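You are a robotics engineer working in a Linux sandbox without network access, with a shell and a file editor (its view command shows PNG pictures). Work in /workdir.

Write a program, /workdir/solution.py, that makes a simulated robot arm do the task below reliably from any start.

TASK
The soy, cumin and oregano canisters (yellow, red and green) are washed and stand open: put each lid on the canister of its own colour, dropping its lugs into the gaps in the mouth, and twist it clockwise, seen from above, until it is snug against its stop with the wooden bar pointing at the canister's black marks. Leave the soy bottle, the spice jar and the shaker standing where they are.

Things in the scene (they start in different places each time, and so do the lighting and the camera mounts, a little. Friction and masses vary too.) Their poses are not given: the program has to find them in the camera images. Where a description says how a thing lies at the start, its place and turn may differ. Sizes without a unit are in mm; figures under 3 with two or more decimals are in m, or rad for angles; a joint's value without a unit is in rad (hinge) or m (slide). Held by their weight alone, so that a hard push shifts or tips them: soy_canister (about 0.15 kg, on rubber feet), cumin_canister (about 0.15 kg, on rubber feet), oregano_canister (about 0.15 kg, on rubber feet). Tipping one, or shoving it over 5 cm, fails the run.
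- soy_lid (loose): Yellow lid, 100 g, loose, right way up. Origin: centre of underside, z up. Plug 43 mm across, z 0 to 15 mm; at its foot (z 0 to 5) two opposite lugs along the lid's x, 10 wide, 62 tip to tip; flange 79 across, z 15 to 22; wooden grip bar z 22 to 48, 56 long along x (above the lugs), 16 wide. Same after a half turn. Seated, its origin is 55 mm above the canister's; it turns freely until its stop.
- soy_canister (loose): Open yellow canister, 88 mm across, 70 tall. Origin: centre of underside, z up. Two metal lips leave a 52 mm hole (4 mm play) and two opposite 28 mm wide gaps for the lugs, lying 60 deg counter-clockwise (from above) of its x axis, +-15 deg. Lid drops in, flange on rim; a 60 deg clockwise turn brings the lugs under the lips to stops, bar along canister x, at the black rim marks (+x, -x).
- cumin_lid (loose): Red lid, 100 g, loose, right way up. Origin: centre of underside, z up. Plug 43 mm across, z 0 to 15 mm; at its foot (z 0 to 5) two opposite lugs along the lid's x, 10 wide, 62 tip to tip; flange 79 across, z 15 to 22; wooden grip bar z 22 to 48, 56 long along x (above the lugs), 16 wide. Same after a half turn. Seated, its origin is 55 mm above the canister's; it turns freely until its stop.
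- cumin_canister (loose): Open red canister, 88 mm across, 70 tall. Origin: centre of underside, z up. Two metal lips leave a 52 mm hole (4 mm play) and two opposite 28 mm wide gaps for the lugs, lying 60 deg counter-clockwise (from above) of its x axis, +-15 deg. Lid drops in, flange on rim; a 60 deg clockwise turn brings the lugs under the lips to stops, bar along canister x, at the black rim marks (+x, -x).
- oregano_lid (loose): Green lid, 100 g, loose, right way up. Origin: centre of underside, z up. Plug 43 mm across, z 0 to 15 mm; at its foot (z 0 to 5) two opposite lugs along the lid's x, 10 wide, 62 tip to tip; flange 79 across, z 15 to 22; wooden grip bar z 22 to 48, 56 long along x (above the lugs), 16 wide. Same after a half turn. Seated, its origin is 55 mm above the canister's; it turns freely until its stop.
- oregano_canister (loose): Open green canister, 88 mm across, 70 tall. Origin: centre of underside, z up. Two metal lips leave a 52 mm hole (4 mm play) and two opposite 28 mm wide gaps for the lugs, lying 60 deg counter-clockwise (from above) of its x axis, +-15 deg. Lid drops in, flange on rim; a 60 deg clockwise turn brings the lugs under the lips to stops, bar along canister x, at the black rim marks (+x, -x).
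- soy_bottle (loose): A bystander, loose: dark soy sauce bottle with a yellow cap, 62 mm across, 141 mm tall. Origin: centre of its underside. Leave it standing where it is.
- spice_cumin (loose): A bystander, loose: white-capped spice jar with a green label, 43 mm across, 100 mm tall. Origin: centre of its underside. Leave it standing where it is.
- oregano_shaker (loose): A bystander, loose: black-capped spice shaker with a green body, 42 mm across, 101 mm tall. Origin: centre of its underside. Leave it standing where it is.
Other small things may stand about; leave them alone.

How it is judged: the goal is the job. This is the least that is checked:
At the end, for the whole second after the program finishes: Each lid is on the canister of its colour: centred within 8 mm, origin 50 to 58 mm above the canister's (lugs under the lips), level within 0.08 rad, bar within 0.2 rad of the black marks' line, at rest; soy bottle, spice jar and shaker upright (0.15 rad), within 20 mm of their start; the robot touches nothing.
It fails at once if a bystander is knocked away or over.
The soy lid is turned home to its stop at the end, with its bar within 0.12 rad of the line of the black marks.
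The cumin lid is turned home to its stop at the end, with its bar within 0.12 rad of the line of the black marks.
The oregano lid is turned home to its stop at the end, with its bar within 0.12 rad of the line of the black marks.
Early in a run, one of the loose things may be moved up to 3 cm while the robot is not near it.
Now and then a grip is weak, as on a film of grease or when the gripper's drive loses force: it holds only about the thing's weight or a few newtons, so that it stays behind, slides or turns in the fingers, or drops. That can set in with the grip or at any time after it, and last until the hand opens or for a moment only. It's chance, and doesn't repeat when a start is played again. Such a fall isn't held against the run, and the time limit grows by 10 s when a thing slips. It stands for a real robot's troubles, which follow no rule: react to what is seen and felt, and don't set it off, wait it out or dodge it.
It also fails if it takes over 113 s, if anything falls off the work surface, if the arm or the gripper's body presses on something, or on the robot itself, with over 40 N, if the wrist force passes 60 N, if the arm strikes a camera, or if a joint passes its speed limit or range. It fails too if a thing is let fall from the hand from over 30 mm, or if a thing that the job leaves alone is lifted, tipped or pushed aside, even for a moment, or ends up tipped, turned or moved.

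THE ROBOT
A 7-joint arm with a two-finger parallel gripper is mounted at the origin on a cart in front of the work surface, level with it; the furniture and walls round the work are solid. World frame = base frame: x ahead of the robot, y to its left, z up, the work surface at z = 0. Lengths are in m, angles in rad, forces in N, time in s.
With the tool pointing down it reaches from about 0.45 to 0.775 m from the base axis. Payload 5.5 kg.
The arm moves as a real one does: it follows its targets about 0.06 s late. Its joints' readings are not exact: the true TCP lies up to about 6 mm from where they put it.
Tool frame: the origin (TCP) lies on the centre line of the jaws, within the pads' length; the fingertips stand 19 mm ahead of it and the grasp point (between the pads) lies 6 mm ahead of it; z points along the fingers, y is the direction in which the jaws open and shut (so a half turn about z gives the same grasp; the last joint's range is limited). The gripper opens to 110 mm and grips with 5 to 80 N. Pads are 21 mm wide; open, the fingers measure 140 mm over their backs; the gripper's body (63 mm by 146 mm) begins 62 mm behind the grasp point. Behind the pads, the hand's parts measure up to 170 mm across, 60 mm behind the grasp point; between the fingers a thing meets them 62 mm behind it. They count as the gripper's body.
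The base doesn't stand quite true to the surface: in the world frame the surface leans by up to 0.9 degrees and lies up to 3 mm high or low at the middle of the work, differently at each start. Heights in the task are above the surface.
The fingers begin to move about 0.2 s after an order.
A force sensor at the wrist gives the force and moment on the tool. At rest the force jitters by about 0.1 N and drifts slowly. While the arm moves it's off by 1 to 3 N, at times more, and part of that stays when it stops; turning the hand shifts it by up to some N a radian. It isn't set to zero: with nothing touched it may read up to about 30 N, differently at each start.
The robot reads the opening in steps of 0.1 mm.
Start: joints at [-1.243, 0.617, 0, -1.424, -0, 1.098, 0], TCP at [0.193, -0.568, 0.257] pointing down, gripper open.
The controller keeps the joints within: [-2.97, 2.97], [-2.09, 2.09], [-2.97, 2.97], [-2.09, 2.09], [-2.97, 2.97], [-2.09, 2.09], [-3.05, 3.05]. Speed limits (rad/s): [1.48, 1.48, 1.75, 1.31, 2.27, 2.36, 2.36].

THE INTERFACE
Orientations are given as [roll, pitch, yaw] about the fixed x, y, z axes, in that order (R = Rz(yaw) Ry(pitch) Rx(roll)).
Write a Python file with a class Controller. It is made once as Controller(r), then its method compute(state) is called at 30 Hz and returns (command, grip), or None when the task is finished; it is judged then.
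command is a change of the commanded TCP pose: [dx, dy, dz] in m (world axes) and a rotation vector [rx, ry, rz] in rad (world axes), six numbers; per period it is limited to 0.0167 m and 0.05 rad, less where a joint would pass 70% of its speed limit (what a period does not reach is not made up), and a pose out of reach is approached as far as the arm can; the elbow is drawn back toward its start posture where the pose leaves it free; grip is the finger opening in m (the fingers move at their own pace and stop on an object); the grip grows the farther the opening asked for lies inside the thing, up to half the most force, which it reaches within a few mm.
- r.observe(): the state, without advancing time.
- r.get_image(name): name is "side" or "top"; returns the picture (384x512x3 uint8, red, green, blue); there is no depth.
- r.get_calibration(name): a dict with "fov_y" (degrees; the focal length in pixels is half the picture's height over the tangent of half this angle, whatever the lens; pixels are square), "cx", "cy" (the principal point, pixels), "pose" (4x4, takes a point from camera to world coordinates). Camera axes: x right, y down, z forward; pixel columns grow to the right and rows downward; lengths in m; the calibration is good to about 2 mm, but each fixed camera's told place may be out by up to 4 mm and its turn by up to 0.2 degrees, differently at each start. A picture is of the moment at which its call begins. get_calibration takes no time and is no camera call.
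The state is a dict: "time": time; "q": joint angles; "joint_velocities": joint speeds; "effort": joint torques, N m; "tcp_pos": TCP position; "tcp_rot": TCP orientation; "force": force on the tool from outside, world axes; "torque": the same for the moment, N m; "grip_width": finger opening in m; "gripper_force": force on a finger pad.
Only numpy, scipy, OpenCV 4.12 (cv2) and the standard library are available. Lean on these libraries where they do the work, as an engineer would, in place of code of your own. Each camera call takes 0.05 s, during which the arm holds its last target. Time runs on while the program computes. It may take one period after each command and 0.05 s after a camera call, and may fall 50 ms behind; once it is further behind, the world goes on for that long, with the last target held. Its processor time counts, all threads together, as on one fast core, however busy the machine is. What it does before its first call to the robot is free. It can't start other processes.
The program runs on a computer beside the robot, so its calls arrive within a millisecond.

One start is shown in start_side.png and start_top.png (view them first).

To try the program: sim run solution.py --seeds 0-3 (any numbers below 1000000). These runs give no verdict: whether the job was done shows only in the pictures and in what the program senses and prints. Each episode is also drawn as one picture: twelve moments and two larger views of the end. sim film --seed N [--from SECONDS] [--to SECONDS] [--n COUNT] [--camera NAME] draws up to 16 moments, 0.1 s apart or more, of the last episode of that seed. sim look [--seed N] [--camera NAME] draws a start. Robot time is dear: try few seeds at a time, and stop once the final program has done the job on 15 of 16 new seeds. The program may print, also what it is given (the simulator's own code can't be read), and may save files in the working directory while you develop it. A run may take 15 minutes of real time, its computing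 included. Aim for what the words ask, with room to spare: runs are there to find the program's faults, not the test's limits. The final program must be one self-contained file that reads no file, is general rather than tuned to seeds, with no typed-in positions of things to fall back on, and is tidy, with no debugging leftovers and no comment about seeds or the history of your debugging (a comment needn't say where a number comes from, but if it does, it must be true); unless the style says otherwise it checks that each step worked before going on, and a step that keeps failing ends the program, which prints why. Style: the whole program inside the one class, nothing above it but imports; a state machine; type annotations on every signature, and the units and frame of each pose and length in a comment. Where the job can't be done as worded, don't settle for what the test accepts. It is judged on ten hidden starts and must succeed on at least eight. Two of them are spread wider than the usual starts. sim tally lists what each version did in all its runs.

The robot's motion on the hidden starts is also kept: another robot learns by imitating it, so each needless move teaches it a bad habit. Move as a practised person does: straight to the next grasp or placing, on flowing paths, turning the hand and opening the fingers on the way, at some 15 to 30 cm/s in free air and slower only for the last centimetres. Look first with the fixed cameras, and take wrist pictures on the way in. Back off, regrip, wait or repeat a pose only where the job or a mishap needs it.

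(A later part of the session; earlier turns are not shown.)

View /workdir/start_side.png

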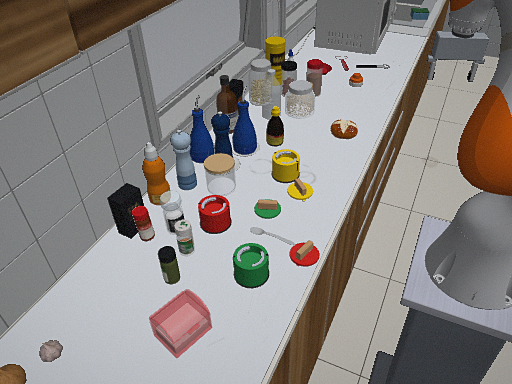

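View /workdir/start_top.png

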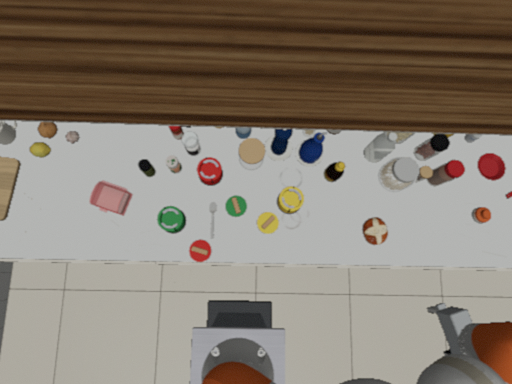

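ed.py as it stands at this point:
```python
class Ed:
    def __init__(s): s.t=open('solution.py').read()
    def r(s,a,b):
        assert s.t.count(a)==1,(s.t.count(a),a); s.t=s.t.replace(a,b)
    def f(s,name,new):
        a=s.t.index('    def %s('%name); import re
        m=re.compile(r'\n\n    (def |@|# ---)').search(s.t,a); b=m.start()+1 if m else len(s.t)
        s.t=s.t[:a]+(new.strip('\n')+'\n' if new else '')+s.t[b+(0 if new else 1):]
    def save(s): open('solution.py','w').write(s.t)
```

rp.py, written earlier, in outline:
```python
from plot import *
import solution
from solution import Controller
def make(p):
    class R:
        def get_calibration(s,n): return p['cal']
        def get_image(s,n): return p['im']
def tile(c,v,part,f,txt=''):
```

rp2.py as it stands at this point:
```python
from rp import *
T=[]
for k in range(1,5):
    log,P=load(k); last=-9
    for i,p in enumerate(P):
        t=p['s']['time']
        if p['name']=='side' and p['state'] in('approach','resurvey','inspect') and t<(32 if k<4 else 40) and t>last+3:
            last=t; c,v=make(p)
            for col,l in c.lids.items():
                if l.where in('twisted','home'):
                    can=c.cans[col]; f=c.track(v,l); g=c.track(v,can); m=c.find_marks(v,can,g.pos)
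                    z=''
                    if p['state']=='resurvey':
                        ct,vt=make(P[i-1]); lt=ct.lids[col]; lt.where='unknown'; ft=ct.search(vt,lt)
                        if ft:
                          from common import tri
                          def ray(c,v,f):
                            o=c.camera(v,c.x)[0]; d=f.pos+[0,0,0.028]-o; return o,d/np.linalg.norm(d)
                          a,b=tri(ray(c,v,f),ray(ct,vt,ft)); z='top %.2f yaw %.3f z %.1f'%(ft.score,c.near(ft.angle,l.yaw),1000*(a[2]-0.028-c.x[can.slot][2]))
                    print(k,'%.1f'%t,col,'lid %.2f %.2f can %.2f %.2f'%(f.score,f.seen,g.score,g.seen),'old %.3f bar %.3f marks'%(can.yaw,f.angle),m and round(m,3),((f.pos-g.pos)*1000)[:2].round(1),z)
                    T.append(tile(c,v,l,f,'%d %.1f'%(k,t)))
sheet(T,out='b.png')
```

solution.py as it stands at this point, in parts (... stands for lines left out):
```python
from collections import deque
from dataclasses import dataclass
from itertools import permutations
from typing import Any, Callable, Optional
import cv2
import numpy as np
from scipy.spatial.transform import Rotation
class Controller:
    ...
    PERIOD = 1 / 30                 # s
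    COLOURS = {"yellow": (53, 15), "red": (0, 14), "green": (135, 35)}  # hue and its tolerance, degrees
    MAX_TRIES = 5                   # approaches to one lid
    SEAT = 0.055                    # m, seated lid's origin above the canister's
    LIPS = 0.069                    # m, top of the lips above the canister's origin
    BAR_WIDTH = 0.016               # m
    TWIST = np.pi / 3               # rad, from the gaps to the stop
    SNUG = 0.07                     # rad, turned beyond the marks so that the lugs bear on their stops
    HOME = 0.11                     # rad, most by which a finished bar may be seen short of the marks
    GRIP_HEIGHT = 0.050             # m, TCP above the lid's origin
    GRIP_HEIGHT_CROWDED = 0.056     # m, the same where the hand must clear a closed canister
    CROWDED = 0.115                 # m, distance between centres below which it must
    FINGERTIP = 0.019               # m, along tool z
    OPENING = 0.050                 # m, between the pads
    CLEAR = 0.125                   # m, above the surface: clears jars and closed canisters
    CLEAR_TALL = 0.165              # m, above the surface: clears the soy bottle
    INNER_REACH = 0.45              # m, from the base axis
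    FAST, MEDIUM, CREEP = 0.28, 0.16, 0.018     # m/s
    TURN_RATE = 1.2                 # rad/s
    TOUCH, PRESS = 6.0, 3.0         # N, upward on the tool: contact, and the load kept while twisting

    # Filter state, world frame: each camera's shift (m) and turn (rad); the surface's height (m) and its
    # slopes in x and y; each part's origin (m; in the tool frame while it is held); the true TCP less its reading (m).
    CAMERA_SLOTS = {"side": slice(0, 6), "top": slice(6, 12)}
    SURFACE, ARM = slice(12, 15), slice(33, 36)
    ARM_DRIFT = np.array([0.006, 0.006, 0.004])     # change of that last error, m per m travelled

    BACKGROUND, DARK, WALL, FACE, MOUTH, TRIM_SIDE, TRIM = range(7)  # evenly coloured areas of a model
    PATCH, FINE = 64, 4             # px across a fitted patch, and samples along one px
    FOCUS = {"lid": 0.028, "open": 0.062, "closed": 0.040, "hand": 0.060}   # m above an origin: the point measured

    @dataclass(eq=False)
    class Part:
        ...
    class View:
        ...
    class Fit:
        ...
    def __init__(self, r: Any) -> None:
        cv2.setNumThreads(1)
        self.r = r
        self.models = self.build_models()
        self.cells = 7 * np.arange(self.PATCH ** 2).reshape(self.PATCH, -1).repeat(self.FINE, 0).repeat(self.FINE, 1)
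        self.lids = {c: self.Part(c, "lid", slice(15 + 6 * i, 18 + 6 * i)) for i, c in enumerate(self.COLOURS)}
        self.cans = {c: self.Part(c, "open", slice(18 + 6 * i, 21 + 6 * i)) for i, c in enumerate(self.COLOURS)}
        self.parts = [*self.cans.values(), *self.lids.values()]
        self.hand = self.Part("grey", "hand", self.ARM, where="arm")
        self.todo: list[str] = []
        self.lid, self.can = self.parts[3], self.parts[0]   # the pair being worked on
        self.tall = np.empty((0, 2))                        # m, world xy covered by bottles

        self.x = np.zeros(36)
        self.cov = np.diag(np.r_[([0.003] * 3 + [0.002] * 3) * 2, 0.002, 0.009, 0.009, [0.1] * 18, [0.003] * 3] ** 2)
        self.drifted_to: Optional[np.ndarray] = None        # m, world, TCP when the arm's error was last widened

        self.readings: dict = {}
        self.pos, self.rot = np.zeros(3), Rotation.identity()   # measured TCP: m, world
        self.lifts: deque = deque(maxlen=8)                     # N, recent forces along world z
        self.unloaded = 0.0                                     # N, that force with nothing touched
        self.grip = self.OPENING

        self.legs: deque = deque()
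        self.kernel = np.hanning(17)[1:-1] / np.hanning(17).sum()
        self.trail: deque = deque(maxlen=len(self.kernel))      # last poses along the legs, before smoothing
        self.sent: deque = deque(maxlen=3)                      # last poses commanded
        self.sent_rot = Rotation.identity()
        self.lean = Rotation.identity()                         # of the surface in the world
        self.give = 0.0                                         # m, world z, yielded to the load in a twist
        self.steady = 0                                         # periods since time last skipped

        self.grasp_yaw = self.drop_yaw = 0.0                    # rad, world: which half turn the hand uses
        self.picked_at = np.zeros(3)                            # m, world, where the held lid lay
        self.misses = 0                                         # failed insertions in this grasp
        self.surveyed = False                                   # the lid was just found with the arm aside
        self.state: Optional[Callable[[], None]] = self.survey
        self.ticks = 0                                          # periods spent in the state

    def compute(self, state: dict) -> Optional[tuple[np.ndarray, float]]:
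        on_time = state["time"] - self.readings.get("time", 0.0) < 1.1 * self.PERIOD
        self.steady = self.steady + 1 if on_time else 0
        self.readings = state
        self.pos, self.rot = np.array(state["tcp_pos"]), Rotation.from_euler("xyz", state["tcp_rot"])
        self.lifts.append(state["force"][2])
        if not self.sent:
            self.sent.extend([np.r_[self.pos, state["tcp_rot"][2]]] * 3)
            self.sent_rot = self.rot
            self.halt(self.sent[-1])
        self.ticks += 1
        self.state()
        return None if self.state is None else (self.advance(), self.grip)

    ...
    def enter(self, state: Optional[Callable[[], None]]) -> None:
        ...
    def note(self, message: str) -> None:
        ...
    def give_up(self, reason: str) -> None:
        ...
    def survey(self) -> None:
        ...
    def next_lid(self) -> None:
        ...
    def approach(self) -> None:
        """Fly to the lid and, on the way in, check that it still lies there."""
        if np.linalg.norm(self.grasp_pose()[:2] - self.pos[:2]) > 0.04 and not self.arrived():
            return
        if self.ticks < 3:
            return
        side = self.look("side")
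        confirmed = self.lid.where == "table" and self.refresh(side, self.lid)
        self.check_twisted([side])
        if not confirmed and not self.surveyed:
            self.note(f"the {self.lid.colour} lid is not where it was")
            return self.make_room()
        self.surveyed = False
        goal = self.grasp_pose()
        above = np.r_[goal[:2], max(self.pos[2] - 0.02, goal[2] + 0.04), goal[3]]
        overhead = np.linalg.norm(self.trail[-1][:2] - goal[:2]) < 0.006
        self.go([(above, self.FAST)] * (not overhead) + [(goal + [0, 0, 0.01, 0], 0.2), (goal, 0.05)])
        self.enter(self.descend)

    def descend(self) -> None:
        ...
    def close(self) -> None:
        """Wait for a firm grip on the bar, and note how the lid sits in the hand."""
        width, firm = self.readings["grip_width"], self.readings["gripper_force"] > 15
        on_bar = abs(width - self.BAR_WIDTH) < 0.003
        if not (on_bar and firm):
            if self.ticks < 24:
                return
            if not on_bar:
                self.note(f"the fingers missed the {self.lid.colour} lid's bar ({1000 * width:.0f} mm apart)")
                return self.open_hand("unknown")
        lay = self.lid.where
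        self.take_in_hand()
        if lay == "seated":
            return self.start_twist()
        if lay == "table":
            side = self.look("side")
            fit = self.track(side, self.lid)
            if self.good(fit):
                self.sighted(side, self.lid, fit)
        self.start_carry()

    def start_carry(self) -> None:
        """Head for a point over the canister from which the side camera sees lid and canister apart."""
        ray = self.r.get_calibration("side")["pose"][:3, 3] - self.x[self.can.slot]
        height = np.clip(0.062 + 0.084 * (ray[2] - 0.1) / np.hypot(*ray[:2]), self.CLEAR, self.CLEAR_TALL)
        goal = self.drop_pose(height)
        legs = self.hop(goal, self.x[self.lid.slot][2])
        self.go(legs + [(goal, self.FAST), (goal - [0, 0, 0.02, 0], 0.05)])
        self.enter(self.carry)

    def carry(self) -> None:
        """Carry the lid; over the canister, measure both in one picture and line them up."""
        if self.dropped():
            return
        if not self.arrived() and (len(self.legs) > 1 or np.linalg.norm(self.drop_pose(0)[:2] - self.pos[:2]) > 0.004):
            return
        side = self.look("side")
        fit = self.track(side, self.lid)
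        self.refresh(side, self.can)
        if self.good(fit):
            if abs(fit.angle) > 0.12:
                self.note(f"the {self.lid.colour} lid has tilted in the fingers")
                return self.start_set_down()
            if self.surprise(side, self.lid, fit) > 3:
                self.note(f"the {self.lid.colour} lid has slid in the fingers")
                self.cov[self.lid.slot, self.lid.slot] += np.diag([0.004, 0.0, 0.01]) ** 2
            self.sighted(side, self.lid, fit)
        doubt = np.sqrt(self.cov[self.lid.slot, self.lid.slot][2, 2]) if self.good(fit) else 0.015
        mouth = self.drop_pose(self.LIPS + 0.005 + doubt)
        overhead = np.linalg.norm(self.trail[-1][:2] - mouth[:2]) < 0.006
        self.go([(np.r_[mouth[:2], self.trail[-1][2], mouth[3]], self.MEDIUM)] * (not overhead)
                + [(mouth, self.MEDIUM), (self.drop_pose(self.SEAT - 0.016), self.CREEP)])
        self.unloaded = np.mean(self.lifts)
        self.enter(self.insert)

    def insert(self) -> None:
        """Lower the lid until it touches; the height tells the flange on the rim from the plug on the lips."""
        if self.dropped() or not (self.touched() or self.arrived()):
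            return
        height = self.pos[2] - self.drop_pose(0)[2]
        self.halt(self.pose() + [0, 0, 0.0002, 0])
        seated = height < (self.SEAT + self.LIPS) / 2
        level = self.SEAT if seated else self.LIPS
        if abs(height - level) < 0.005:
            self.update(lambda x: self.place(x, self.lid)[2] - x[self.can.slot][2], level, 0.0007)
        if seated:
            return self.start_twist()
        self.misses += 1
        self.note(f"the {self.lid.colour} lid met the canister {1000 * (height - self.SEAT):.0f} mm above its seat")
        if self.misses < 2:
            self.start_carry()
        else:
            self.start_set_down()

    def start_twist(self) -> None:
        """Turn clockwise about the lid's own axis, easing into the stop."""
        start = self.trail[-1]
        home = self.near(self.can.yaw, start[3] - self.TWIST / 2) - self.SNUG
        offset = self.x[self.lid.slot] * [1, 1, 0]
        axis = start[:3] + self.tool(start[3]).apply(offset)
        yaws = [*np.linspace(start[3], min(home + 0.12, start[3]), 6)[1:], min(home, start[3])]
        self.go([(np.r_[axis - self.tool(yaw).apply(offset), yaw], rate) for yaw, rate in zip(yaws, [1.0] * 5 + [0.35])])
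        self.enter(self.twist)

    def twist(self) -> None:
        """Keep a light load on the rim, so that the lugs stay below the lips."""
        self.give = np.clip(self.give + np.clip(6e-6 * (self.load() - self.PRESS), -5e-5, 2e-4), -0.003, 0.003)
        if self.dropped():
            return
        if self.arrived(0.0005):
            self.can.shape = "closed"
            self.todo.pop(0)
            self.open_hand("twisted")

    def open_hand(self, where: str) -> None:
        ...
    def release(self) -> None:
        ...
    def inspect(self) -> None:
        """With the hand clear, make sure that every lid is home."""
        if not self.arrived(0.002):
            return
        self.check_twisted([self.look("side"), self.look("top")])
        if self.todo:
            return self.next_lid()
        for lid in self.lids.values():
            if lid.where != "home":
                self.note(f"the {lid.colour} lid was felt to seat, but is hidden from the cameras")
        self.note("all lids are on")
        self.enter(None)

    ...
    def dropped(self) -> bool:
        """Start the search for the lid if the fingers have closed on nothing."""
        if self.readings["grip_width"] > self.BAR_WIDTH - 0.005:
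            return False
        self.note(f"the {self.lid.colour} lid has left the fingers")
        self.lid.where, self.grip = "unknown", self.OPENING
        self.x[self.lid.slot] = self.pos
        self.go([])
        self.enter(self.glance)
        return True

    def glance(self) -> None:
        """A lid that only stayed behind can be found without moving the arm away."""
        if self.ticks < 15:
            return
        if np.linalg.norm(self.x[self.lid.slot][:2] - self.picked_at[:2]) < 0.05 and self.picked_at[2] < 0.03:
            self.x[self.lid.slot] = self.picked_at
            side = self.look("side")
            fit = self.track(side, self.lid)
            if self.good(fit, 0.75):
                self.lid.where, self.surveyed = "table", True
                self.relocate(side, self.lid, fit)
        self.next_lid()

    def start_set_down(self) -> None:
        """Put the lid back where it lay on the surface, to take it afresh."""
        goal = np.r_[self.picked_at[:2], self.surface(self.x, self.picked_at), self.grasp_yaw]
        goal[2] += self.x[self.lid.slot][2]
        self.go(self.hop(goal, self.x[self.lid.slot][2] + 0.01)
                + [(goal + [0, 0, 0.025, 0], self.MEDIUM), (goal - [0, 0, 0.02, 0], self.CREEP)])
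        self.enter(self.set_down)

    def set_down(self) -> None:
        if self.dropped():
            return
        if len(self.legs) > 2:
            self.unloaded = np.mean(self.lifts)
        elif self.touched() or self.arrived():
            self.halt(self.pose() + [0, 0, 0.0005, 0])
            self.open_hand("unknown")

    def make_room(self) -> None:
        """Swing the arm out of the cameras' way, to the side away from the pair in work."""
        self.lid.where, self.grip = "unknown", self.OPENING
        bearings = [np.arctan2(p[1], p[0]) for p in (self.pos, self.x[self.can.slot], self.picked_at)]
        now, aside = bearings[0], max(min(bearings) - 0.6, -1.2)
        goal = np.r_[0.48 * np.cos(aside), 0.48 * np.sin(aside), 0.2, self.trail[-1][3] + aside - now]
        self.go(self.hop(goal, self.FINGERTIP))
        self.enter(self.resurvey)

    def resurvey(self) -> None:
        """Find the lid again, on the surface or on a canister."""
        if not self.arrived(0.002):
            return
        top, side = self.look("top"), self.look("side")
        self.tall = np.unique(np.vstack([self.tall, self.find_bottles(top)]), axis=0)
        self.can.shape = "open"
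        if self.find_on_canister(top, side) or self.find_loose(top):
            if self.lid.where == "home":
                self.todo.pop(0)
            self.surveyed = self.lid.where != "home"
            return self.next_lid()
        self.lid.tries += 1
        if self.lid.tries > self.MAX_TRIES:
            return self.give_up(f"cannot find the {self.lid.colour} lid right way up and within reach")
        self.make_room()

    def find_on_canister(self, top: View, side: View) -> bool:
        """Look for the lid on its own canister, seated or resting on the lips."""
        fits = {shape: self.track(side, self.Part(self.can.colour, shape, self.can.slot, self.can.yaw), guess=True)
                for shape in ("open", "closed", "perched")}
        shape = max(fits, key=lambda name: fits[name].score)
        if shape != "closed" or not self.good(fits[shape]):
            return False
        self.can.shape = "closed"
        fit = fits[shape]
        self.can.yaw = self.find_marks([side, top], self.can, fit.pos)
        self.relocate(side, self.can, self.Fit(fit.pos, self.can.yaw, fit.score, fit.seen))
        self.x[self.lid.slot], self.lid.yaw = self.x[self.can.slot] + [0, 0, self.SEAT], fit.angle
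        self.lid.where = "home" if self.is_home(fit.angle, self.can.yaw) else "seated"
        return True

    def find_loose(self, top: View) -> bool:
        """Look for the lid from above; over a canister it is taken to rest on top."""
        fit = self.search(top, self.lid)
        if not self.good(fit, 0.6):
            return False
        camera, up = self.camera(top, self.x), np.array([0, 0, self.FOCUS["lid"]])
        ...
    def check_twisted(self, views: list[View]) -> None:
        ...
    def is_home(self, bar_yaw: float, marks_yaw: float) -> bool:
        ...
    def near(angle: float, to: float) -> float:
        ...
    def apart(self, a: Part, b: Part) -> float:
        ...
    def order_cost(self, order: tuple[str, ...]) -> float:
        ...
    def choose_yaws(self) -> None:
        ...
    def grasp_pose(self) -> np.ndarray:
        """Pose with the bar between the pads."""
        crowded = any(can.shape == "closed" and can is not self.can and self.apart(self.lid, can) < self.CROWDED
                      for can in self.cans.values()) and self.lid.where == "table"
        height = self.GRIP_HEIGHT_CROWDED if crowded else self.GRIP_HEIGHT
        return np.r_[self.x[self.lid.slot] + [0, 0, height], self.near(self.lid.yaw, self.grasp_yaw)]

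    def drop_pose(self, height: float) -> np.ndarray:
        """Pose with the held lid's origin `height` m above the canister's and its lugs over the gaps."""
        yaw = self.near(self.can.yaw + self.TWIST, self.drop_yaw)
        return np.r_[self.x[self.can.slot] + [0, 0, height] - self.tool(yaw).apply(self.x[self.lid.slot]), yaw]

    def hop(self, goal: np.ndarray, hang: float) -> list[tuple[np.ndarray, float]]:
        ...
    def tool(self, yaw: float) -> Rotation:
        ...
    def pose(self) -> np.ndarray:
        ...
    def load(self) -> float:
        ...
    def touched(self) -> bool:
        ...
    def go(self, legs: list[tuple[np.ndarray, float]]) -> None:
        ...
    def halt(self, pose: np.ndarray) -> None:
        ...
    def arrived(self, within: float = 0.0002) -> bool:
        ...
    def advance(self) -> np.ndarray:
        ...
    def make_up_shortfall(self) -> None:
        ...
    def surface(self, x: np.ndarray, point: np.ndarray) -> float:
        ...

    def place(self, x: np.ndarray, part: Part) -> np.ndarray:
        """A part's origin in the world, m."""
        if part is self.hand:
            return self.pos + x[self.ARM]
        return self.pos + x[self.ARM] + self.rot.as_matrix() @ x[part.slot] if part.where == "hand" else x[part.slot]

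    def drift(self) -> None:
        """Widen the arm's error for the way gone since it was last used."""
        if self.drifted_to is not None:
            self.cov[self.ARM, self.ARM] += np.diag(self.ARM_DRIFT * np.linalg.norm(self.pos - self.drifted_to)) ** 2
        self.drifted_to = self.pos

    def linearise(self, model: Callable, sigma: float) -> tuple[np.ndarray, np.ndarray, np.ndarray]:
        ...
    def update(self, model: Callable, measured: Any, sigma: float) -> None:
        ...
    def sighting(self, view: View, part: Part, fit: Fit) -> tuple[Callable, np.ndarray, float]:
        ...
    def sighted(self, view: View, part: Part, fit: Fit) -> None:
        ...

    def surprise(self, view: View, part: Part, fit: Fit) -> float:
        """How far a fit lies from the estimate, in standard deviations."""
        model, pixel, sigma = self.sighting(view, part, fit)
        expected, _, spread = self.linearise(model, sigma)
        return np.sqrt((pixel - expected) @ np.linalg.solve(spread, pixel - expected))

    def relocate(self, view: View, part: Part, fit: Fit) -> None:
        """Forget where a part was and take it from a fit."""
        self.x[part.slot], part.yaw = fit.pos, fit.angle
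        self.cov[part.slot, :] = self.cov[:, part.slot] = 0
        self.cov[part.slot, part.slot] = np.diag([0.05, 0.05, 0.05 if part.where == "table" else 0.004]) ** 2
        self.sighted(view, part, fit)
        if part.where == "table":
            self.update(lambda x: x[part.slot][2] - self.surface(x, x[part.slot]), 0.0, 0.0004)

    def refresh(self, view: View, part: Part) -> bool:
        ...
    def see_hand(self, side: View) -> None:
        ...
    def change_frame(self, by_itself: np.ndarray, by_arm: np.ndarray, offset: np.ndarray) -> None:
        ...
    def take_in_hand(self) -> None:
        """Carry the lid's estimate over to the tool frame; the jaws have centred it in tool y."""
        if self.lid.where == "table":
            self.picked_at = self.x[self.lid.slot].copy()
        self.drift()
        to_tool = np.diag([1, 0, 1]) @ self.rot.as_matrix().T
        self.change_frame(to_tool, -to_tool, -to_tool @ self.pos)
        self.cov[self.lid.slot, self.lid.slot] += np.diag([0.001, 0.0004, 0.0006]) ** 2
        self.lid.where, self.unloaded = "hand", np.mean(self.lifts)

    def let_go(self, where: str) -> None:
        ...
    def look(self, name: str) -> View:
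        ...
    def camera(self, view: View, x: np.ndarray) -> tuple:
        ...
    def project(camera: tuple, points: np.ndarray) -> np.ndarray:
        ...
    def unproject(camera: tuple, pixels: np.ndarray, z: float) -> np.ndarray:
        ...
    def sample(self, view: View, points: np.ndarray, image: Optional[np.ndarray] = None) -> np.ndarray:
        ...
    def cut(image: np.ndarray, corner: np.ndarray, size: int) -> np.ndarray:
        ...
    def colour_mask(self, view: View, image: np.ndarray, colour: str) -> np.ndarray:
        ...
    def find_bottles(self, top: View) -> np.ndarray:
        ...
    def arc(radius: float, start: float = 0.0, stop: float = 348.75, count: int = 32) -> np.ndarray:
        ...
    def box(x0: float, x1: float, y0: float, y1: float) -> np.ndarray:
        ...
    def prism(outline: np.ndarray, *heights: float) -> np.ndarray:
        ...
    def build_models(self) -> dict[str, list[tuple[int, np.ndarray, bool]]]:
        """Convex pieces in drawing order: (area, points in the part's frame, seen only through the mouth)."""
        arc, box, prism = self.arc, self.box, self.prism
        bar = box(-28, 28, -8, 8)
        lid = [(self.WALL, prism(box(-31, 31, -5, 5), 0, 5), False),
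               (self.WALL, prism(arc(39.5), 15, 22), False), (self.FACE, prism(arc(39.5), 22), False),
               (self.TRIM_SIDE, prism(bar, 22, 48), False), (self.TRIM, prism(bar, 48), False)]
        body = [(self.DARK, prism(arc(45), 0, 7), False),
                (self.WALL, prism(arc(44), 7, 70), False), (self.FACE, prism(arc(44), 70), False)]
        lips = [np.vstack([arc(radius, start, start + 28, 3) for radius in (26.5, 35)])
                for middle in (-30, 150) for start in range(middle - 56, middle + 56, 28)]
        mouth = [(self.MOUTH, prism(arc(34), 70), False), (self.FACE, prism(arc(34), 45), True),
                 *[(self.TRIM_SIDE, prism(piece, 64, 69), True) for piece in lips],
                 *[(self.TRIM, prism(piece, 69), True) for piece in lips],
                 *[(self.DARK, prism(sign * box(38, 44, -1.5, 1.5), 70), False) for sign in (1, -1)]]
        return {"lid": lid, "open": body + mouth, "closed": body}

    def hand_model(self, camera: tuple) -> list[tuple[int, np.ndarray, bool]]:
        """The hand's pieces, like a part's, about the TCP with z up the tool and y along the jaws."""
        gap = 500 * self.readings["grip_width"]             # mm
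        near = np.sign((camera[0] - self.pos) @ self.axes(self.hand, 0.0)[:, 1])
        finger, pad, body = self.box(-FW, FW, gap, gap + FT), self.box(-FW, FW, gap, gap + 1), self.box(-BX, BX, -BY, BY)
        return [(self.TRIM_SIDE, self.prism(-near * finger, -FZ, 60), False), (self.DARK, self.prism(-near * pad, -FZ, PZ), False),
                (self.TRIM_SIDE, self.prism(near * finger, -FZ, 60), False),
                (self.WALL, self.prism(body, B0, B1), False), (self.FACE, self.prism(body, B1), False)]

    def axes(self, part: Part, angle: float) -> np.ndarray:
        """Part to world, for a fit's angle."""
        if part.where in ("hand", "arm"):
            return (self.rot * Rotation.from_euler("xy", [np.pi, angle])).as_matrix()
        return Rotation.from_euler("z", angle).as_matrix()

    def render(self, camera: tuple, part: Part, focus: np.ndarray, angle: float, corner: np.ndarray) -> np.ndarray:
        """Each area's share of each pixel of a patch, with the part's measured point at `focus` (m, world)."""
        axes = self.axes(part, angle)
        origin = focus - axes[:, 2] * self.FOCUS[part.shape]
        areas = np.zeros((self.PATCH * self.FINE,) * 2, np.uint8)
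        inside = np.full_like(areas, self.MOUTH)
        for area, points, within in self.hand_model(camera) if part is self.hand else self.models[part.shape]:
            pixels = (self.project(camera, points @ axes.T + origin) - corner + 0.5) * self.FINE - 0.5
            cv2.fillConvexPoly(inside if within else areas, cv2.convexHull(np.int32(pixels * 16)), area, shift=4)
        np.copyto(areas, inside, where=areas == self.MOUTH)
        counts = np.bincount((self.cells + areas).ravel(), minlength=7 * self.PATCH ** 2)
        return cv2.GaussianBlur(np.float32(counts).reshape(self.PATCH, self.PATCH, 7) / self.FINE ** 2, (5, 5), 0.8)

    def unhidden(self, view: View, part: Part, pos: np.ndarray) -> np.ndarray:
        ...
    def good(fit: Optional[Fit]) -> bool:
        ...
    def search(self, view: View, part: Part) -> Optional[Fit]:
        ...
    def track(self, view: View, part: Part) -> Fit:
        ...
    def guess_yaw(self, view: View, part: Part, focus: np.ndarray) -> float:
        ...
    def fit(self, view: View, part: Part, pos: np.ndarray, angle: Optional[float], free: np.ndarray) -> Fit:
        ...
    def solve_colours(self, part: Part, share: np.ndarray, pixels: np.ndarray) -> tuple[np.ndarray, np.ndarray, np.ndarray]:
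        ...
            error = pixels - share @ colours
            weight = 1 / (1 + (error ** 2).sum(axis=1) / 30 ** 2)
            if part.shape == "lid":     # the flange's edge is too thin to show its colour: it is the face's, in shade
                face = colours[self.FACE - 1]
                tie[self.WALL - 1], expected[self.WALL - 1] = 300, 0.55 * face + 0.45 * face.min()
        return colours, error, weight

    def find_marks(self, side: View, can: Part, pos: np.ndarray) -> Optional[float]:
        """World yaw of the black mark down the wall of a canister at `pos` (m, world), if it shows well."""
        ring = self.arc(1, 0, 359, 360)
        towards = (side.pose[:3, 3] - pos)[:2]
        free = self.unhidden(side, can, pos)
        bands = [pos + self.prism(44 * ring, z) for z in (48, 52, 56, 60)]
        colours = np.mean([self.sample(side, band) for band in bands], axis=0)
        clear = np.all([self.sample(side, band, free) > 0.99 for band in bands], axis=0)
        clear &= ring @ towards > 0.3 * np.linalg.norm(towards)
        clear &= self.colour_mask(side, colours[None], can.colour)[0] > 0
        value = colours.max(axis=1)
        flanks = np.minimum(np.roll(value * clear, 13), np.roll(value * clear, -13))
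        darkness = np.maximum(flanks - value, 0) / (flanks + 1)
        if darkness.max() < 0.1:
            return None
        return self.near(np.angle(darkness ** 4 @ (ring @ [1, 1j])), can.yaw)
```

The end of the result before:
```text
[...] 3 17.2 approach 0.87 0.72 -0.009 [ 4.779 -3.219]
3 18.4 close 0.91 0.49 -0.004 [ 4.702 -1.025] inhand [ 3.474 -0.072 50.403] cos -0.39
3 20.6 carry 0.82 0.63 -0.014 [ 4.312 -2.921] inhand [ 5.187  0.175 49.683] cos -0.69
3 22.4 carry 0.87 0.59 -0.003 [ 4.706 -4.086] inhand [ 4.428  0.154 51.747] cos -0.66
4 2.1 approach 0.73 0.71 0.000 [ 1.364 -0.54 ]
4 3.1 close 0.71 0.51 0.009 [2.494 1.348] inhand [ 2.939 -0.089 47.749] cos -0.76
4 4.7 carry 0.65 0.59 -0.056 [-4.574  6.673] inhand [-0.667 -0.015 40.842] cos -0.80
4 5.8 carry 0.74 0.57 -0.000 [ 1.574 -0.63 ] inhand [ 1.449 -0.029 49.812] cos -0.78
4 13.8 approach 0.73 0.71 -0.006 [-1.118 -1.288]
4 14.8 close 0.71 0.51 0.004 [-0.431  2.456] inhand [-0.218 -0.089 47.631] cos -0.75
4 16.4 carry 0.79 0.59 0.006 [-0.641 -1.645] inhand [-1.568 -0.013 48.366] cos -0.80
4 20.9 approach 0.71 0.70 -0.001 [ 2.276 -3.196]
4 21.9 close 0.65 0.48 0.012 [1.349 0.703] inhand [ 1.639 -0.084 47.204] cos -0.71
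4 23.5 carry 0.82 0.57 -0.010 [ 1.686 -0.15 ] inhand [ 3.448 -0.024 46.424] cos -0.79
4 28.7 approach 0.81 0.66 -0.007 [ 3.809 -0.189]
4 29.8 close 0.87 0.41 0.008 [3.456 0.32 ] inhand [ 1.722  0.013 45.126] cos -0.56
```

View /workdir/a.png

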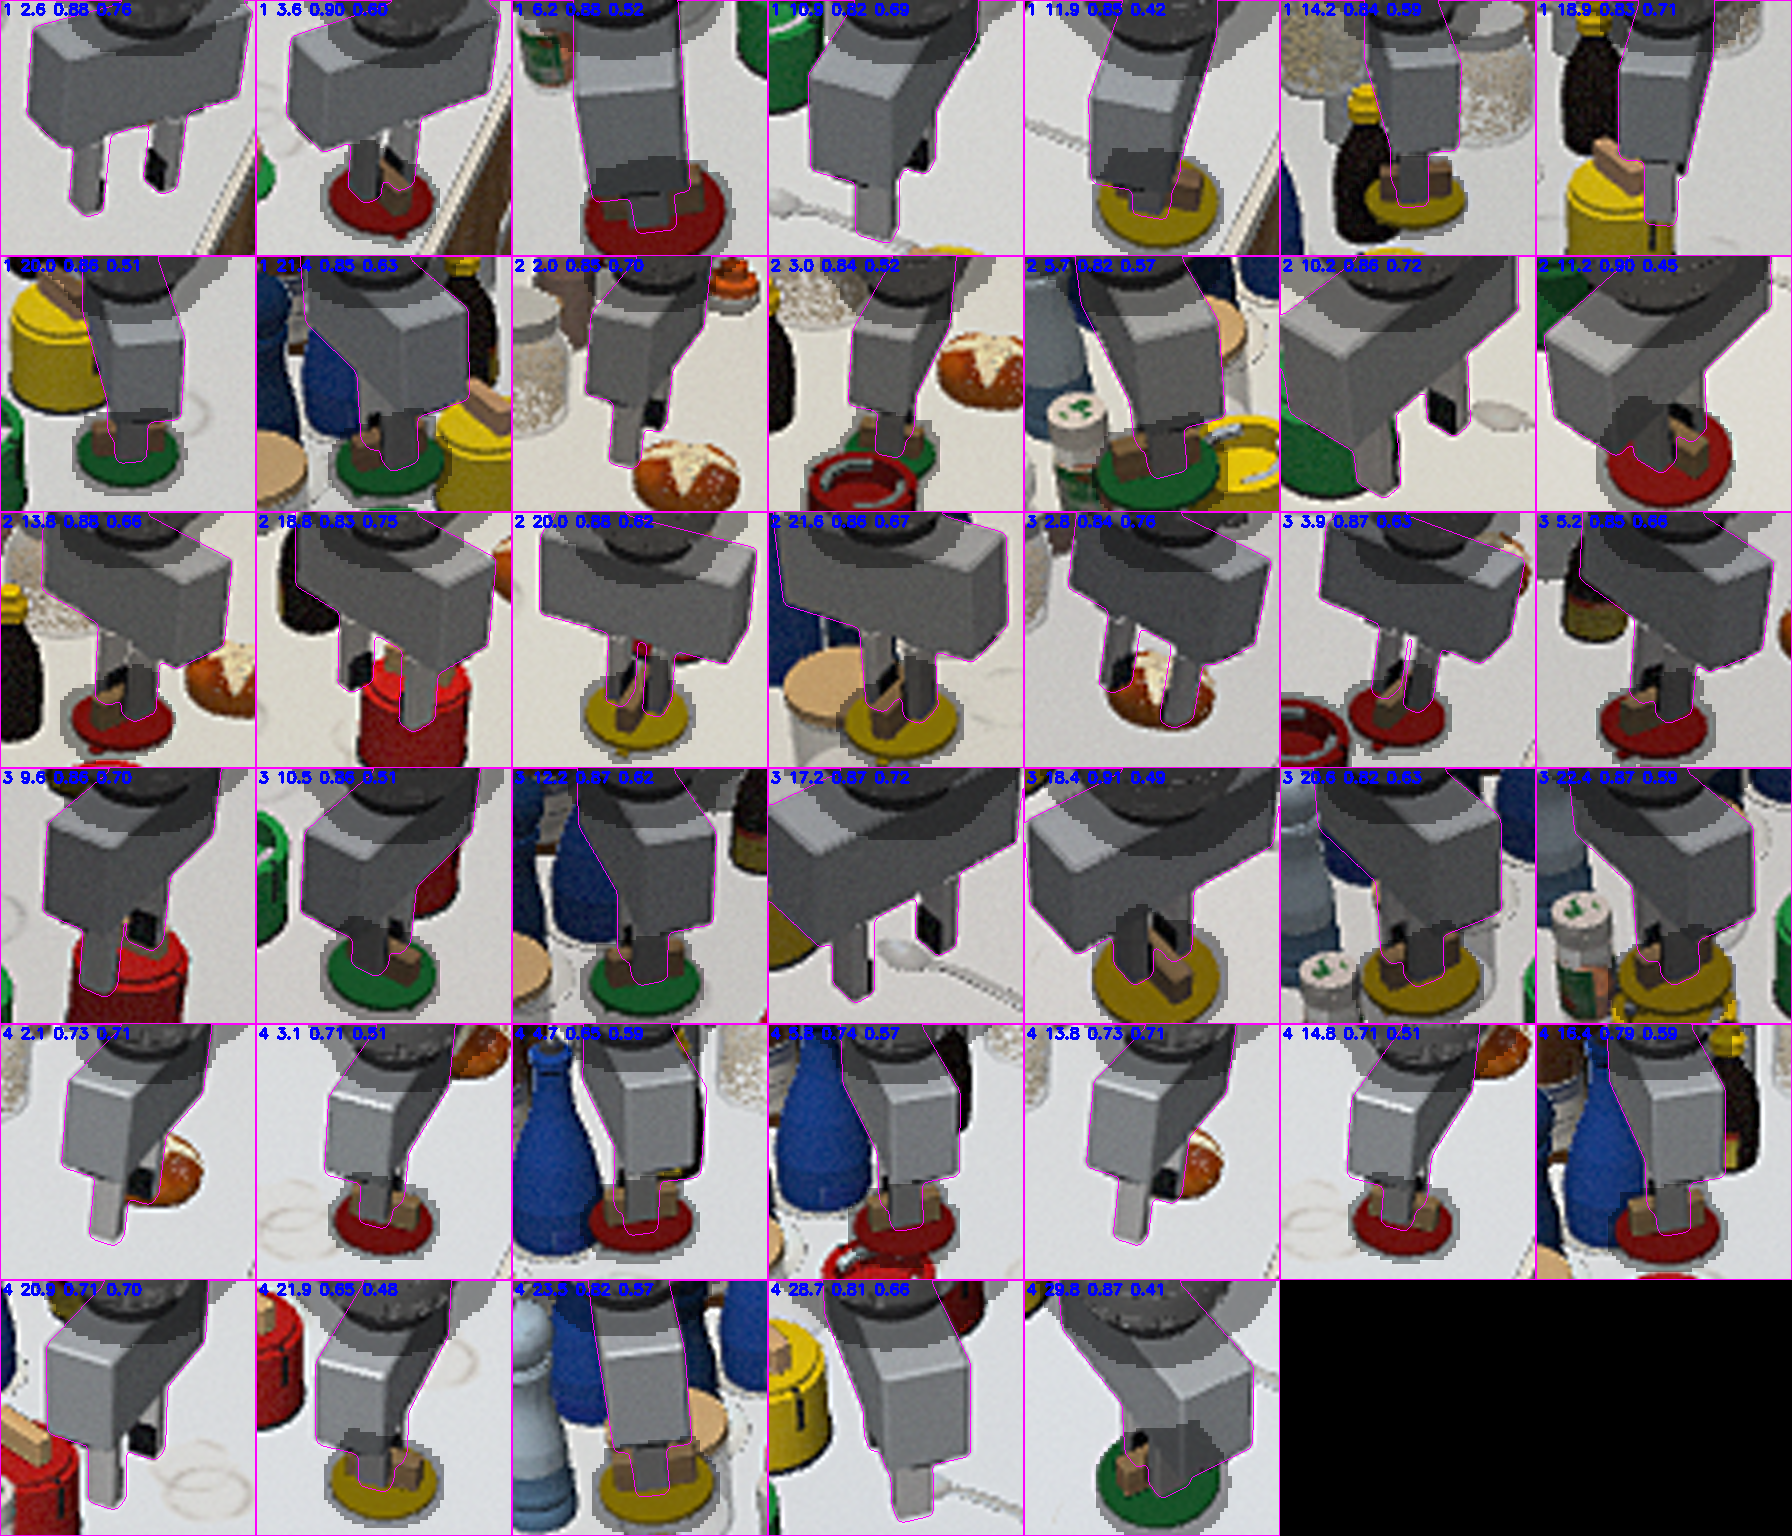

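```bash
cd /workdir; cat > e3.py <<'E'
from ed import Ed
e=Ed()
e.r("np.array([0.006, 0.006, 0.004])","np.array([0.008, 0.008, 0.005])")
e.f('hand_model','''
    def hand_model(self, camera: tuple) -> list[tuple[int, np.ndarray, bool]]:
        """The hand's pieces, like a part's, about the TCP with z up the tool and y along the jaws."""
        box, prism = self.box, self.prism
        gap = 500 * self.readings["grip_width"]             # mm
        near = np.sign((camera[0] - self.pos) @ self.axes(self.hand, 0.0)[:, 1])
        finger, body = near * box(-10.5, 10.5, gap, gap + 14), near * box(-23.5, 23.5, -72, 72)
        pieces = [(self.TRIM_SIDE, prism(-finger, -19, 60)), (self.DARK, prism(-finger[:2], -19, 9)),
                  (self.TRIM_SIDE, prism(finger, -19, 60)), (self.MOUTH, prism(finger[2:], -19, 60)),
                  (self.WALL, prism(body, 58, 127)), (self.TRIM, prism(body[2:], 58, 127)), (self.FACE, prism(body, 127))]
        return [(area, points, False) for area, points in pieces]
''')
e.r('''        lid = [(self.WALL, prism(box(-31, 31, -5, 5), 0, 5), False),
               (self.WALL''','''        lid = [(self.WALL''')
e.r('''        confirmed = self.lid.where == "table" and self.refresh(side, self.lid)
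        self.check_twisted([side])
''','''        self.see_hand(side)
        confirmed = self.lid.where == "table" and self.refresh(side, self.lid)
        self.check_twisted(side)
''')
e.r('''        lay = self.lid.where
        self.take_in_hand()
        if lay == "seated":
            return self.start_twist()
        if lay == "table":
            side = self.look("side")
            fit = self.track(side, self.lid)
            if self.good(fit):
                self.sighted(side, self.lid, fit)
        self.start_carry()
''','''        seated = self.lid.where == "seated"
        self.take_in_hand()
        if seated:
            self.start_twist()
        else:
            self.start_carry()
''')
e.r('''                return self.open_hand("unknown")
''','''                return self.start_release("unknown")
''')
e.r('''            self.open_hand("unknown")
''','''            self.start_release("unknown")
''')
e.r('''            self.open_hand("twisted")
''','''            self.start_release("twisted")
''')
e.f('open_hand','''
    def start_release(self, where: str) -> None:
        self.let_go(where)
        self.enter(self.release)
''')
e.r('''        if not self.arrived() and (len(self.legs) > 1 or np.linalg.norm(self.drop_pose(0)[:2] - self.pos[:2]) > 0.004):
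            return
        side = self.look("side")
        fit = self.track(side, self.lid)
''','''        off = self.pos - self.lookout[:3]
        if not self.arrived() and (len(self.legs) > 1 or np.linalg.norm(off[:2]) > 0.004 or abs(off[2]) > 0.012):
            return
        side = self.look("side")
        self.see_hand(side)
        fit = self.track(side, self.lid)
''')
e.r('''        goal = self.drop_pose(height)
        legs = self.hop(goal, self.x[self.lid.slot][2])
        self.go(legs + [(goal, self.FAST), (goal - [0, 0, 0.02, 0], 0.05)])
''','''        goal = self.lookout = self.drop_pose(height)
        self.go(self.hop(goal, self.x[self.lid.slot][2]) + [(goal, self.FAST), (goal - [0, 0, 0.012, 0], 0.04)])
''')
e.r("np.clip(0.062 + 0.084","np.clip(0.068 + 0.084")
e.r('''        self.misses = 0  ''','''        self.lookout = np.zeros(4)                              # pose from which the held lid is measured
        self.misses = 0  ''')
e.r('''        doubt = np.sqrt(self.cov[self.lid.slot, self.lid.slot][2, 2]) if self.good(fit) else 0.015
        mouth = self.drop_pose(self.LIPS + 0.005 + doubt)
''','''        doubt = np.sqrt(self.linearise(self.lid_height, 0.0)[2].item()) if self.good(fit) else 0.008
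        mouth = self.drop_pose(self.LIPS + 0.005 + 2 * doubt)
''')
e.r('''        height = self.pos[2] - self.drop_pose(0)[2]
''','''        height = self.lid_height(self.x)
''')
e.r('''            self.update(lambda x: self.place(x, self.lid)[2] - x[self.can.slot][2], level, 0.0007)''','''            self.update(self.lid_height, level + 0.0004, 0.0007)    # never quite level, a lid touches a little early''')
e.r('''    def drift(self)''','''    def lid_height(self, x: np.ndarray) -> float:
        """The lid's origin above its canister's, m."""
        return self.place(x, self.lid)[2] - x[self.can.slot][2]

    def drift(self)''')
e.f('start_twist','''
    def start_twist(self) -> None:
        """Centre the lid and turn it clockwise about the canister's axis, easing into the stop."""
        start = self.trail[-1]
        home = min(self.near(self.can.yaw, start[3] - self.TWIST / 2) - self.SNUG, start[3])
        yaws = [*np.linspace(start[3], min(home + 0.12, start[3]), 6)[1:], home]
        self.go([(np.r_[self.centred(yaw)[:2], start[2], yaw], rate) for yaw, rate in zip(yaws, [1.0] * 5 + [0.35])])
        self.enter(self.twist)
''')
e.r('''        return np.r_[self.x[self.lid.slot] + [0, 0, height], self.near(self.lid.yaw, self.grasp_yaw)]
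''','''        return np.r_[self.x[self.lid.slot] - self.x[self.ARM] + [0, 0, height], self.near(self.lid.yaw, self.grasp_yaw)]

    def centred(self, yaw: float) -> np.ndarray:
        """TCP position (m, world) that would put the held lid's origin on the canister's, at a yaw of the hand."""
        return self.x[self.can.slot] - self.x[self.ARM] - self.tool(yaw).apply(self.x[self.lid.slot])
''')
e.r("np.r_[self.x[self.can.slot] + [0, 0, height] - self.tool(yaw).apply(self.x[self.lid.slot]), yaw]","np.r_[self.centred(yaw) + [0, 0, height], yaw]")
e.r('''self.check_twisted([self.look("side"), self.look("top")])''','''self.check_twisted(self.look("side"))''')
e.r('''        self.lid.where, self.grip = "unknown", self.OPENING
        self.x[self.lid.slot] = self.pos
''','''        self.let_go("unknown")
''')
e.f('glance','''
    def glance(self) -> None:
        """A lid that only stayed behind can be found without moving the arm away."""
        if self.ticks < 15:
            return
        if self.from_table and np.linalg.norm(self.x[self.lid.slot][:2] - self.picked_at[:2]) < 0.04:
            self.x[self.lid.slot], self.lid.where = self.picked_at, "table"
            side = self.look("side")
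            fit = self.track(side, self.lid)
            self.surveyed = self.good(fit) and fit.score > 0.75
            if self.surveyed:
                self.relocate(side, self.lid, fit)
            else:
                self.lid.where = "unknown"
        self.next_lid()
''')
e.r('''        if self.lid.where == "table":
            self.picked_at = self.x[self.lid.slot].copy()
''','''        self.from_table = self.lid.where == "table"
        if self.from_table:
            self.picked_at = self.lid.lay_at = self.x[self.lid.slot].copy()
''')
e.r('''        self.lid.where, self.grip = "unknown", self.OPENING
        bearings''','''        self.let_go("unknown")
        bearings''')
e.f('resurvey','''
    def resurvey(self) -> None:
        """Find the lid again, on the surface or on a canister."""
        if not self.arrived(0.002) or self.ticks < 10:
            return
        top, side = self.look("top"), self.look("side")
        self.tall = np.unique(np.vstack([self.tall, self.find_bottles(top)]), axis=0)
        self.can.shape = "open"
        if not self.find_lid(top):
            self.lid.tries += 1
            if self.lid.tries > self.MAX_TRIES:
                return self.give_up(f"cannot find the {self.lid.colour} lid right way up and within reach")
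            return self.make_room()
        if self.lid.where == "table":
            self.refresh(top, self.can)
        elif self.apart(self.lid, self.can) < 0.012:
            self.check_seat(side)
        self.note(f"the {self.lid.colour} lid is found again: {self.lid.where}")
        if self.lid.where == "home":
            self.todo.pop(0)
        self.surveyed = self.lid.where != "home"
        self.next_lid()
''')
e.f('find_on_canister','''
    def find_lid(self, top: View) -> bool:
        """Look for the lid from above; one that lies over a canister is taken to rest on its lips."""
        found = [(self.search(top, self.lid), "table")]
        for can in self.cans.values():
            if found[0][0] is not None and np.linalg.norm(found[0][0].pos[:2] - self.x[can.slot][:2]) < 0.06:
                found[0] = (None, "table")
            for offset in np.vstack([[0, 0], self.arc(12, 0, 300, 6)]):
                pos = self.x[can.slot] + self.prism(offset[None], 66)[0]
                found.append((self.fit(top, self.lid, pos, None, self.unhidden(top, self.lid, pos)), "perched"))
        found = [(fit, where) for fit, where in found if self.good(fit)]
        if found:
            fit, self.lid.where = max(found, key=lambda pair: pair[0].score)
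            self.relocate(top, self.lid, fit)
        return bool(found)
''')
e.f('find_loose','''
    def check_seat(self, side: View) -> None:
        """Tell from the side whether a lid found over its canister's mouth has dropped in, and how far it is turned."""
        perched = self.x[self.lid.slot].copy()
        self.x[self.lid.slot], self.can.shape = self.x[self.can.slot] + [0, 0, self.SEAT], "closed"
        lid, can = self.track(side, self.lid), self.track(side, self.can)
        if not self.is_seated(lid, can):
            self.x[self.lid.slot], self.can.shape = perched, "open"
            return
        self.can.yaw = can.angle = self.find_marks(side, self.can, can.pos)
        self.lid.where = "home" if self.is_home(lid.angle, can.angle) else "seated"
        self.relocate(side, self.can, can)
        self.relocate(side, self.lid, lid, 0.0005)
''')
e.f('check_twisted','''
    def check_twisted(self, side: View) -> None:
        """Confirm by sight the lids twisted so far; one that is not home goes back on the list."""
        for colour, part in self.lids.items():
            if part.where != "twisted":
                continue
            lid = self.track(side, part)
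            if lid.seen < 0.85:
                continue
            can = self.track(side, self.cans[colour])
            if self.is_seated(lid, can) and self.is_home(lid.angle, self.find_marks(side, self.cans[colour], can.pos)):
                part.where = "home"
            else:
                self.note(f"the {colour} lid does not look home")
                part.where = "unknown"
                self.todo.append(colour)

    def is_seated(self, lid: Fit, can: Fit) -> bool:
        """Whether a lid fitted at its seat's height is over the canister's axis; higher up it would seem beyond it."""
        return self.good(lid) and self.good(can) and np.linalg.norm(lid.pos[:2] - can.pos[:2]) < 0.008
''')
e.r('''def relocate(self, view: View, part: Part, fit: Fit) -> None:
        """Forget where a part was and take it from a fit."""''','''def relocate(self, view: View, part: Part, fit: Fit, doubt: float = 0.004) -> None:
        """Forget where a part was and take it from a fit; off the surface, its height is good to `doubt` m."""''')
e.r('''if part.where == "table" else 0.004]''','''if part.where == "table" else doubt]''')
e.r("cos) -> Optional[float]" if 0 else "pos: np.ndarray) -> Optional[float]:\n        \"\"\"World yaw of the black mark down the wall of a canister at `pos` (m, world), if it shows well.","pos: np.ndarray) -> float:\n        \"\"\"World yaw of the black mark down the wall of a canister at `pos` (m, world); the known yaw if it is hidden.")
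e.r('''            return None
        return self.near(np.angle''','''            return can.yaw
        return self.near(np.angle''')
e.r("self.picked_at = self.lid.lay_at =","self.picked_at =")
e.r('''        self.misses = 0  ''','''        self.from_table = False                                 # the held lid was taken from the surface
        self.misses = 0  ''')
e.save()
E
python3 e3.py; sed -i 's/^G=dict(FW.*//' rp.py; cat > rp3.py <<'E'
from rp import *
for k in range(1,5):
    log,P=load(k); last=-9
    for i,p in enumerate(P):
        t=p['s']['time']
        if p['name']=='top' and p['state']=='resurvey' and t<(32 if k<4 else 40) and t>last+3:
            last=t
            for col in('yellow','red','green'):
                c,v=make(p); c2,side=make(P[i+1]); c.lid,c.can=c.lids[col],c.cans[col]; c.lid.where='unknown'; c.can.shape='open'
                o=c.fit; sc=[]
                def ff(*a):
                    f=o(*a); sc.append(round(float(f.score),2)); return f
                c.fit=ff
                ok=c.find_lid(v); ap=c.apart(c.lid,c.can); w=c.lid.where
                if ok and w!='table': c.check_seat(side)
                print(k,'%.1f'%t,col,ok,w,'%.1f'%(ap*1000),c.lid.where,'%.3f %.3f'%(c.lid.yaw,c.can.yaw),[s for s in sc if s>0])
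E
export OMP_NUM_THREADS=1; python3 rp3.py; python3 rp2.py | cut -c1-100; python3 - <<'E'
from rp import *
log,P=load(4)
for p in P:
    if p['name']=='side' and p['state'] in('approach','close','carry') and p['s']['time']<30:
        c,v=make(p); f=c.track(v,c.hand); print('%.1f %.2f'%(p['s']['time'],f.score),(f.pos-c.pos)*1000)
log,P=load(2); p=[p for p in P if p['state']=='resurvey' and p['name']=='side'][0]; c,v=make(p)
cv2.imwrite('a.png',cv2.resize(c.cut(p['im'],c.project(c.camera(v,c.x),c.x[c.cans['red'].slot]).round()-[25,40],50)[:,:,::-1],None,fx=14,fy=14,interpolation=cv2.INTER_CUBIC))
E
```

View /workdir/a.png

```text
1 27.1 yellow True perched 1.9 home -0.607 -0.531 [0.45, 0.65, 0.66, 0.64, 0.64, 0.64, 0.65, 0.66, 0.78, 0.88]
1 27.1 red True perched 3.8 home -0.586 -0.572 [0.75, 0.76, 0.75, 0.75, 0.75, 0.75, 0.76, 0.81, 0.91]
1 27.1 green True perched 1.8 home -0.176 -0.174 [0.65, 0.76, 0.77, 0.76, 0.76, 0.67, 0.76, 0.76, 0.81, 0.91]
2 27.6 yellow True perched 2.4 home 0.425 0.458 [0.64, 0.64, 0.64, 0.64, 0.62, 0.64, 0.64, 0.79, 0.88]
2 27.6 red True perched 1.7 seated 0.019 -0.287 [0.76, 0.76, 0.75, 0.75, 0.75, 0.76, 0.76, 0.84, 0.92]
2 27.6 green True perched 7.7 seated -0.339 -0.506 [0.75, 0.75, 0.74, 0.73, 0.72, 0.75, 0.75, 0.79, 0.88]
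3 28.6 yellow True perched 4.9 home -0.036 0.003 [0.61, 0.61, 0.61, 0.6, 0.59, 0.58, 0.6, 0.75, 0.9]
3 28.6 red True perched 2.6 seated -0.095 -0.211 [0.65, 0.73, 0.74, 0.73, 0.56, 0.67, 0.74, 0.74, 0.82, 0.93]
3 28.6 green True perched 1.8 home -0.325 -0.248 [0.6, 0.71, 0.71, 0.71, 0.71, 0.63, 0.7, 0.7, 0.82, 0.93]
4 12.3 yellow True table 215.5 table 0.011 -0.409 [0.79]
4 12.3 red True table 193.9 table -0.041 -0.340 [0.8]
4 12.3 green True table 160.9 table 0.962 -0.319 [0.83]
4 37.8 yellow True perched 2.6 home -0.501 -0.453 [0.7, 0.7, 0.7, 0.69, 0.69, 0.67, 0.68, 0.78, 0.81]
4 37.8 red True perched 2.2 home -0.482 -0.403 [0.65, 0.8, 0.8, 0.79, 0.79, 0.79, 0.79, 0.8, 0.79, 0.72]
4 37.8 green True perched 2.1 home -0.436 -0.363 [0.76, 0.76, 0.77, 0.77, 0.77, 0.76, 0.76, 0.81, 0.87]
1 10.9 red lid 0.82 1.00 can 0.91 0.45 old -0.494 bar -0.589 marks -0.573 [ 1.5 -0.5] 
1 18.9 yellow lid 0.79 0.54 can 0.88 0.51 old -0.475 bar -0.552 marks -0.475 [ 0.2 -1. ] 
1 18.9 red lid 0.81 1.00 can 0.91 0.44 old -0.494 bar -0.592 marks -0.572 [ 1.2 -0.2] 
1 27.1 yellow lid 0.78 1.00 can 0.88 0.55 old -0.475 bar -0.599 marks -0.53 [0.3 0.6] top 0.45 yaw -
1 27.1 red lid 0.81 1.00 can 0.91 0.45 old -0.494 bar -0.587 marks -0.571 [ 1.4 -0.5] top 0.00 yaw -
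1 27.1 green lid 0.81 1.00 can 0.91 0.53 old -0.078 bar -0.169 marks -0.173 [0.5 0.4] top 0.65 yaw -
2 10.2 green lid 0.00 0.00 can 0.92 0.22 old -0.232 bar -0.302 marks -0.232 [-2.2  3.3] 
2 18.8 red lid 0.00 0.00 can 0.90 0.49 old 0.041 bar -0.055 marks -0.329 [-1.4  1.9] 
2 18.8 green lid 0.79 1.00 can 0.88 0.49 old -0.232 bar -0.336 marks -0.502 [ 1.1 -4.7] 
2 27.6 yellow lid 0.79 1.00 can 0.89 0.42 old 0.458 bar 0.410 marks 0.458 [0.4 0.6] top 0.00 yaw 0.4
2 27.6 red lid 0.84 1.00 can 0.92 0.55 old 0.041 bar 0.020 marks -0.342 [-1.   1.6] top 0.00 yaw -0.
2 27.6 green lid 0.79 1.00 can 0.88 0.50 old -0.232 bar -0.337 marks -0.505 [ 1.7 -5.5] top 0.00 yaw
3 9.6 red lid 0.00 0.10 can 0.92 0.47 old 0.017 bar 0.066 marks -0.214 [-8.8 10.4] 
3 17.2 red lid 0.82 1.00 can 0.92 0.53 old 0.017 bar -0.111 marks -0.211 [ 0.4 -1.2] 
3 17.2 green lid 0.00 0.00 can 0.00 0.00 old -0.212 bar -0.282 marks -0.212 [0. 0.] 
3 28.6 yellow lid 0.75 1.00 can 0.91 0.50 old 0.090 bar -0.036 marks 0.004 [ 1.2 -1.7] top 0.00 yaw 
3 28.6 red lid 0.82 1.00 can 0.93 0.53 old 0.017 bar -0.094 marks -0.212 [ 0.3 -0.8] top 0.65 yaw -0
3 28.6 green lid 0.82 1.00 can 0.93 0.53 old -0.212 bar -0.307 marks -0.25 [-0.4  0.8] top 0.60 yaw 
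4 12.3 red lid 0.00 1.00 can 0.70 0.46 old -0.340 bar 0.201 marks -0.34 [-12.3  32.8] top 0.80 yaw -
4 20.9 red lid 0.78 0.92 can 0.69 0.54 old -0.349 bar -0.466 marks -0.411 [0.5 0.8] 
4 28.7 yellow lid 0.78 1.00 can 0.81 0.47 old -0.410 bar -0.506 marks -0.45 [-0.9  0.8] 
4 28.7 red lid 0.00 0.00 can 0.00 0.00 old -0.349 bar -0.419 marks -0.349 [0. 0.] 
4 37.8 yellow lid 0.78 1.00 can 0.81 0.46 old -0.410 bar -0.506 marks -0.453 [-0.8  1. ] top 0.00 ya
4 37.8 red lid 0.79 1.00 can 0.73 0.54 old -0.349 bar -0.473 marks -0.404 [0.6 0.9] top 0.65 yaw -0.
4 37.8 green lid 0.81 1.00 can 0.87 0.49 old -0.320 bar -0.437 marks -0.361 [-0.9  0.7] top 0.00 yaw
2.1 0.87 [ 1.975 -0.837  0.   ]
3.1 0.90 [ 3.149  0.518 -0.   ]
4.7 0.66 [-0.854  1.531  0.   ]
5.8 0.80 [ 1.988 -0.439  0.   ]
13.8 0.88 [-0.728 -1.244 -0.   ]
14.8 0.89 [ 0.306  0.87  -0.   ]
16.4 0.87 [ 0.167 -1.484 -0.   ]
20.9 0.86 [ 2.94  -3.284  0.   ]
21.9 0.85 [ 2.234 -0.056  0.   ]
23.5 0.83 [1.959 0.152 0.   ]
28.7 0.85 [ 3.709 -0.429  0.   ]
29.8 0.88 [ 3.499  0.538 -0.   ]
```

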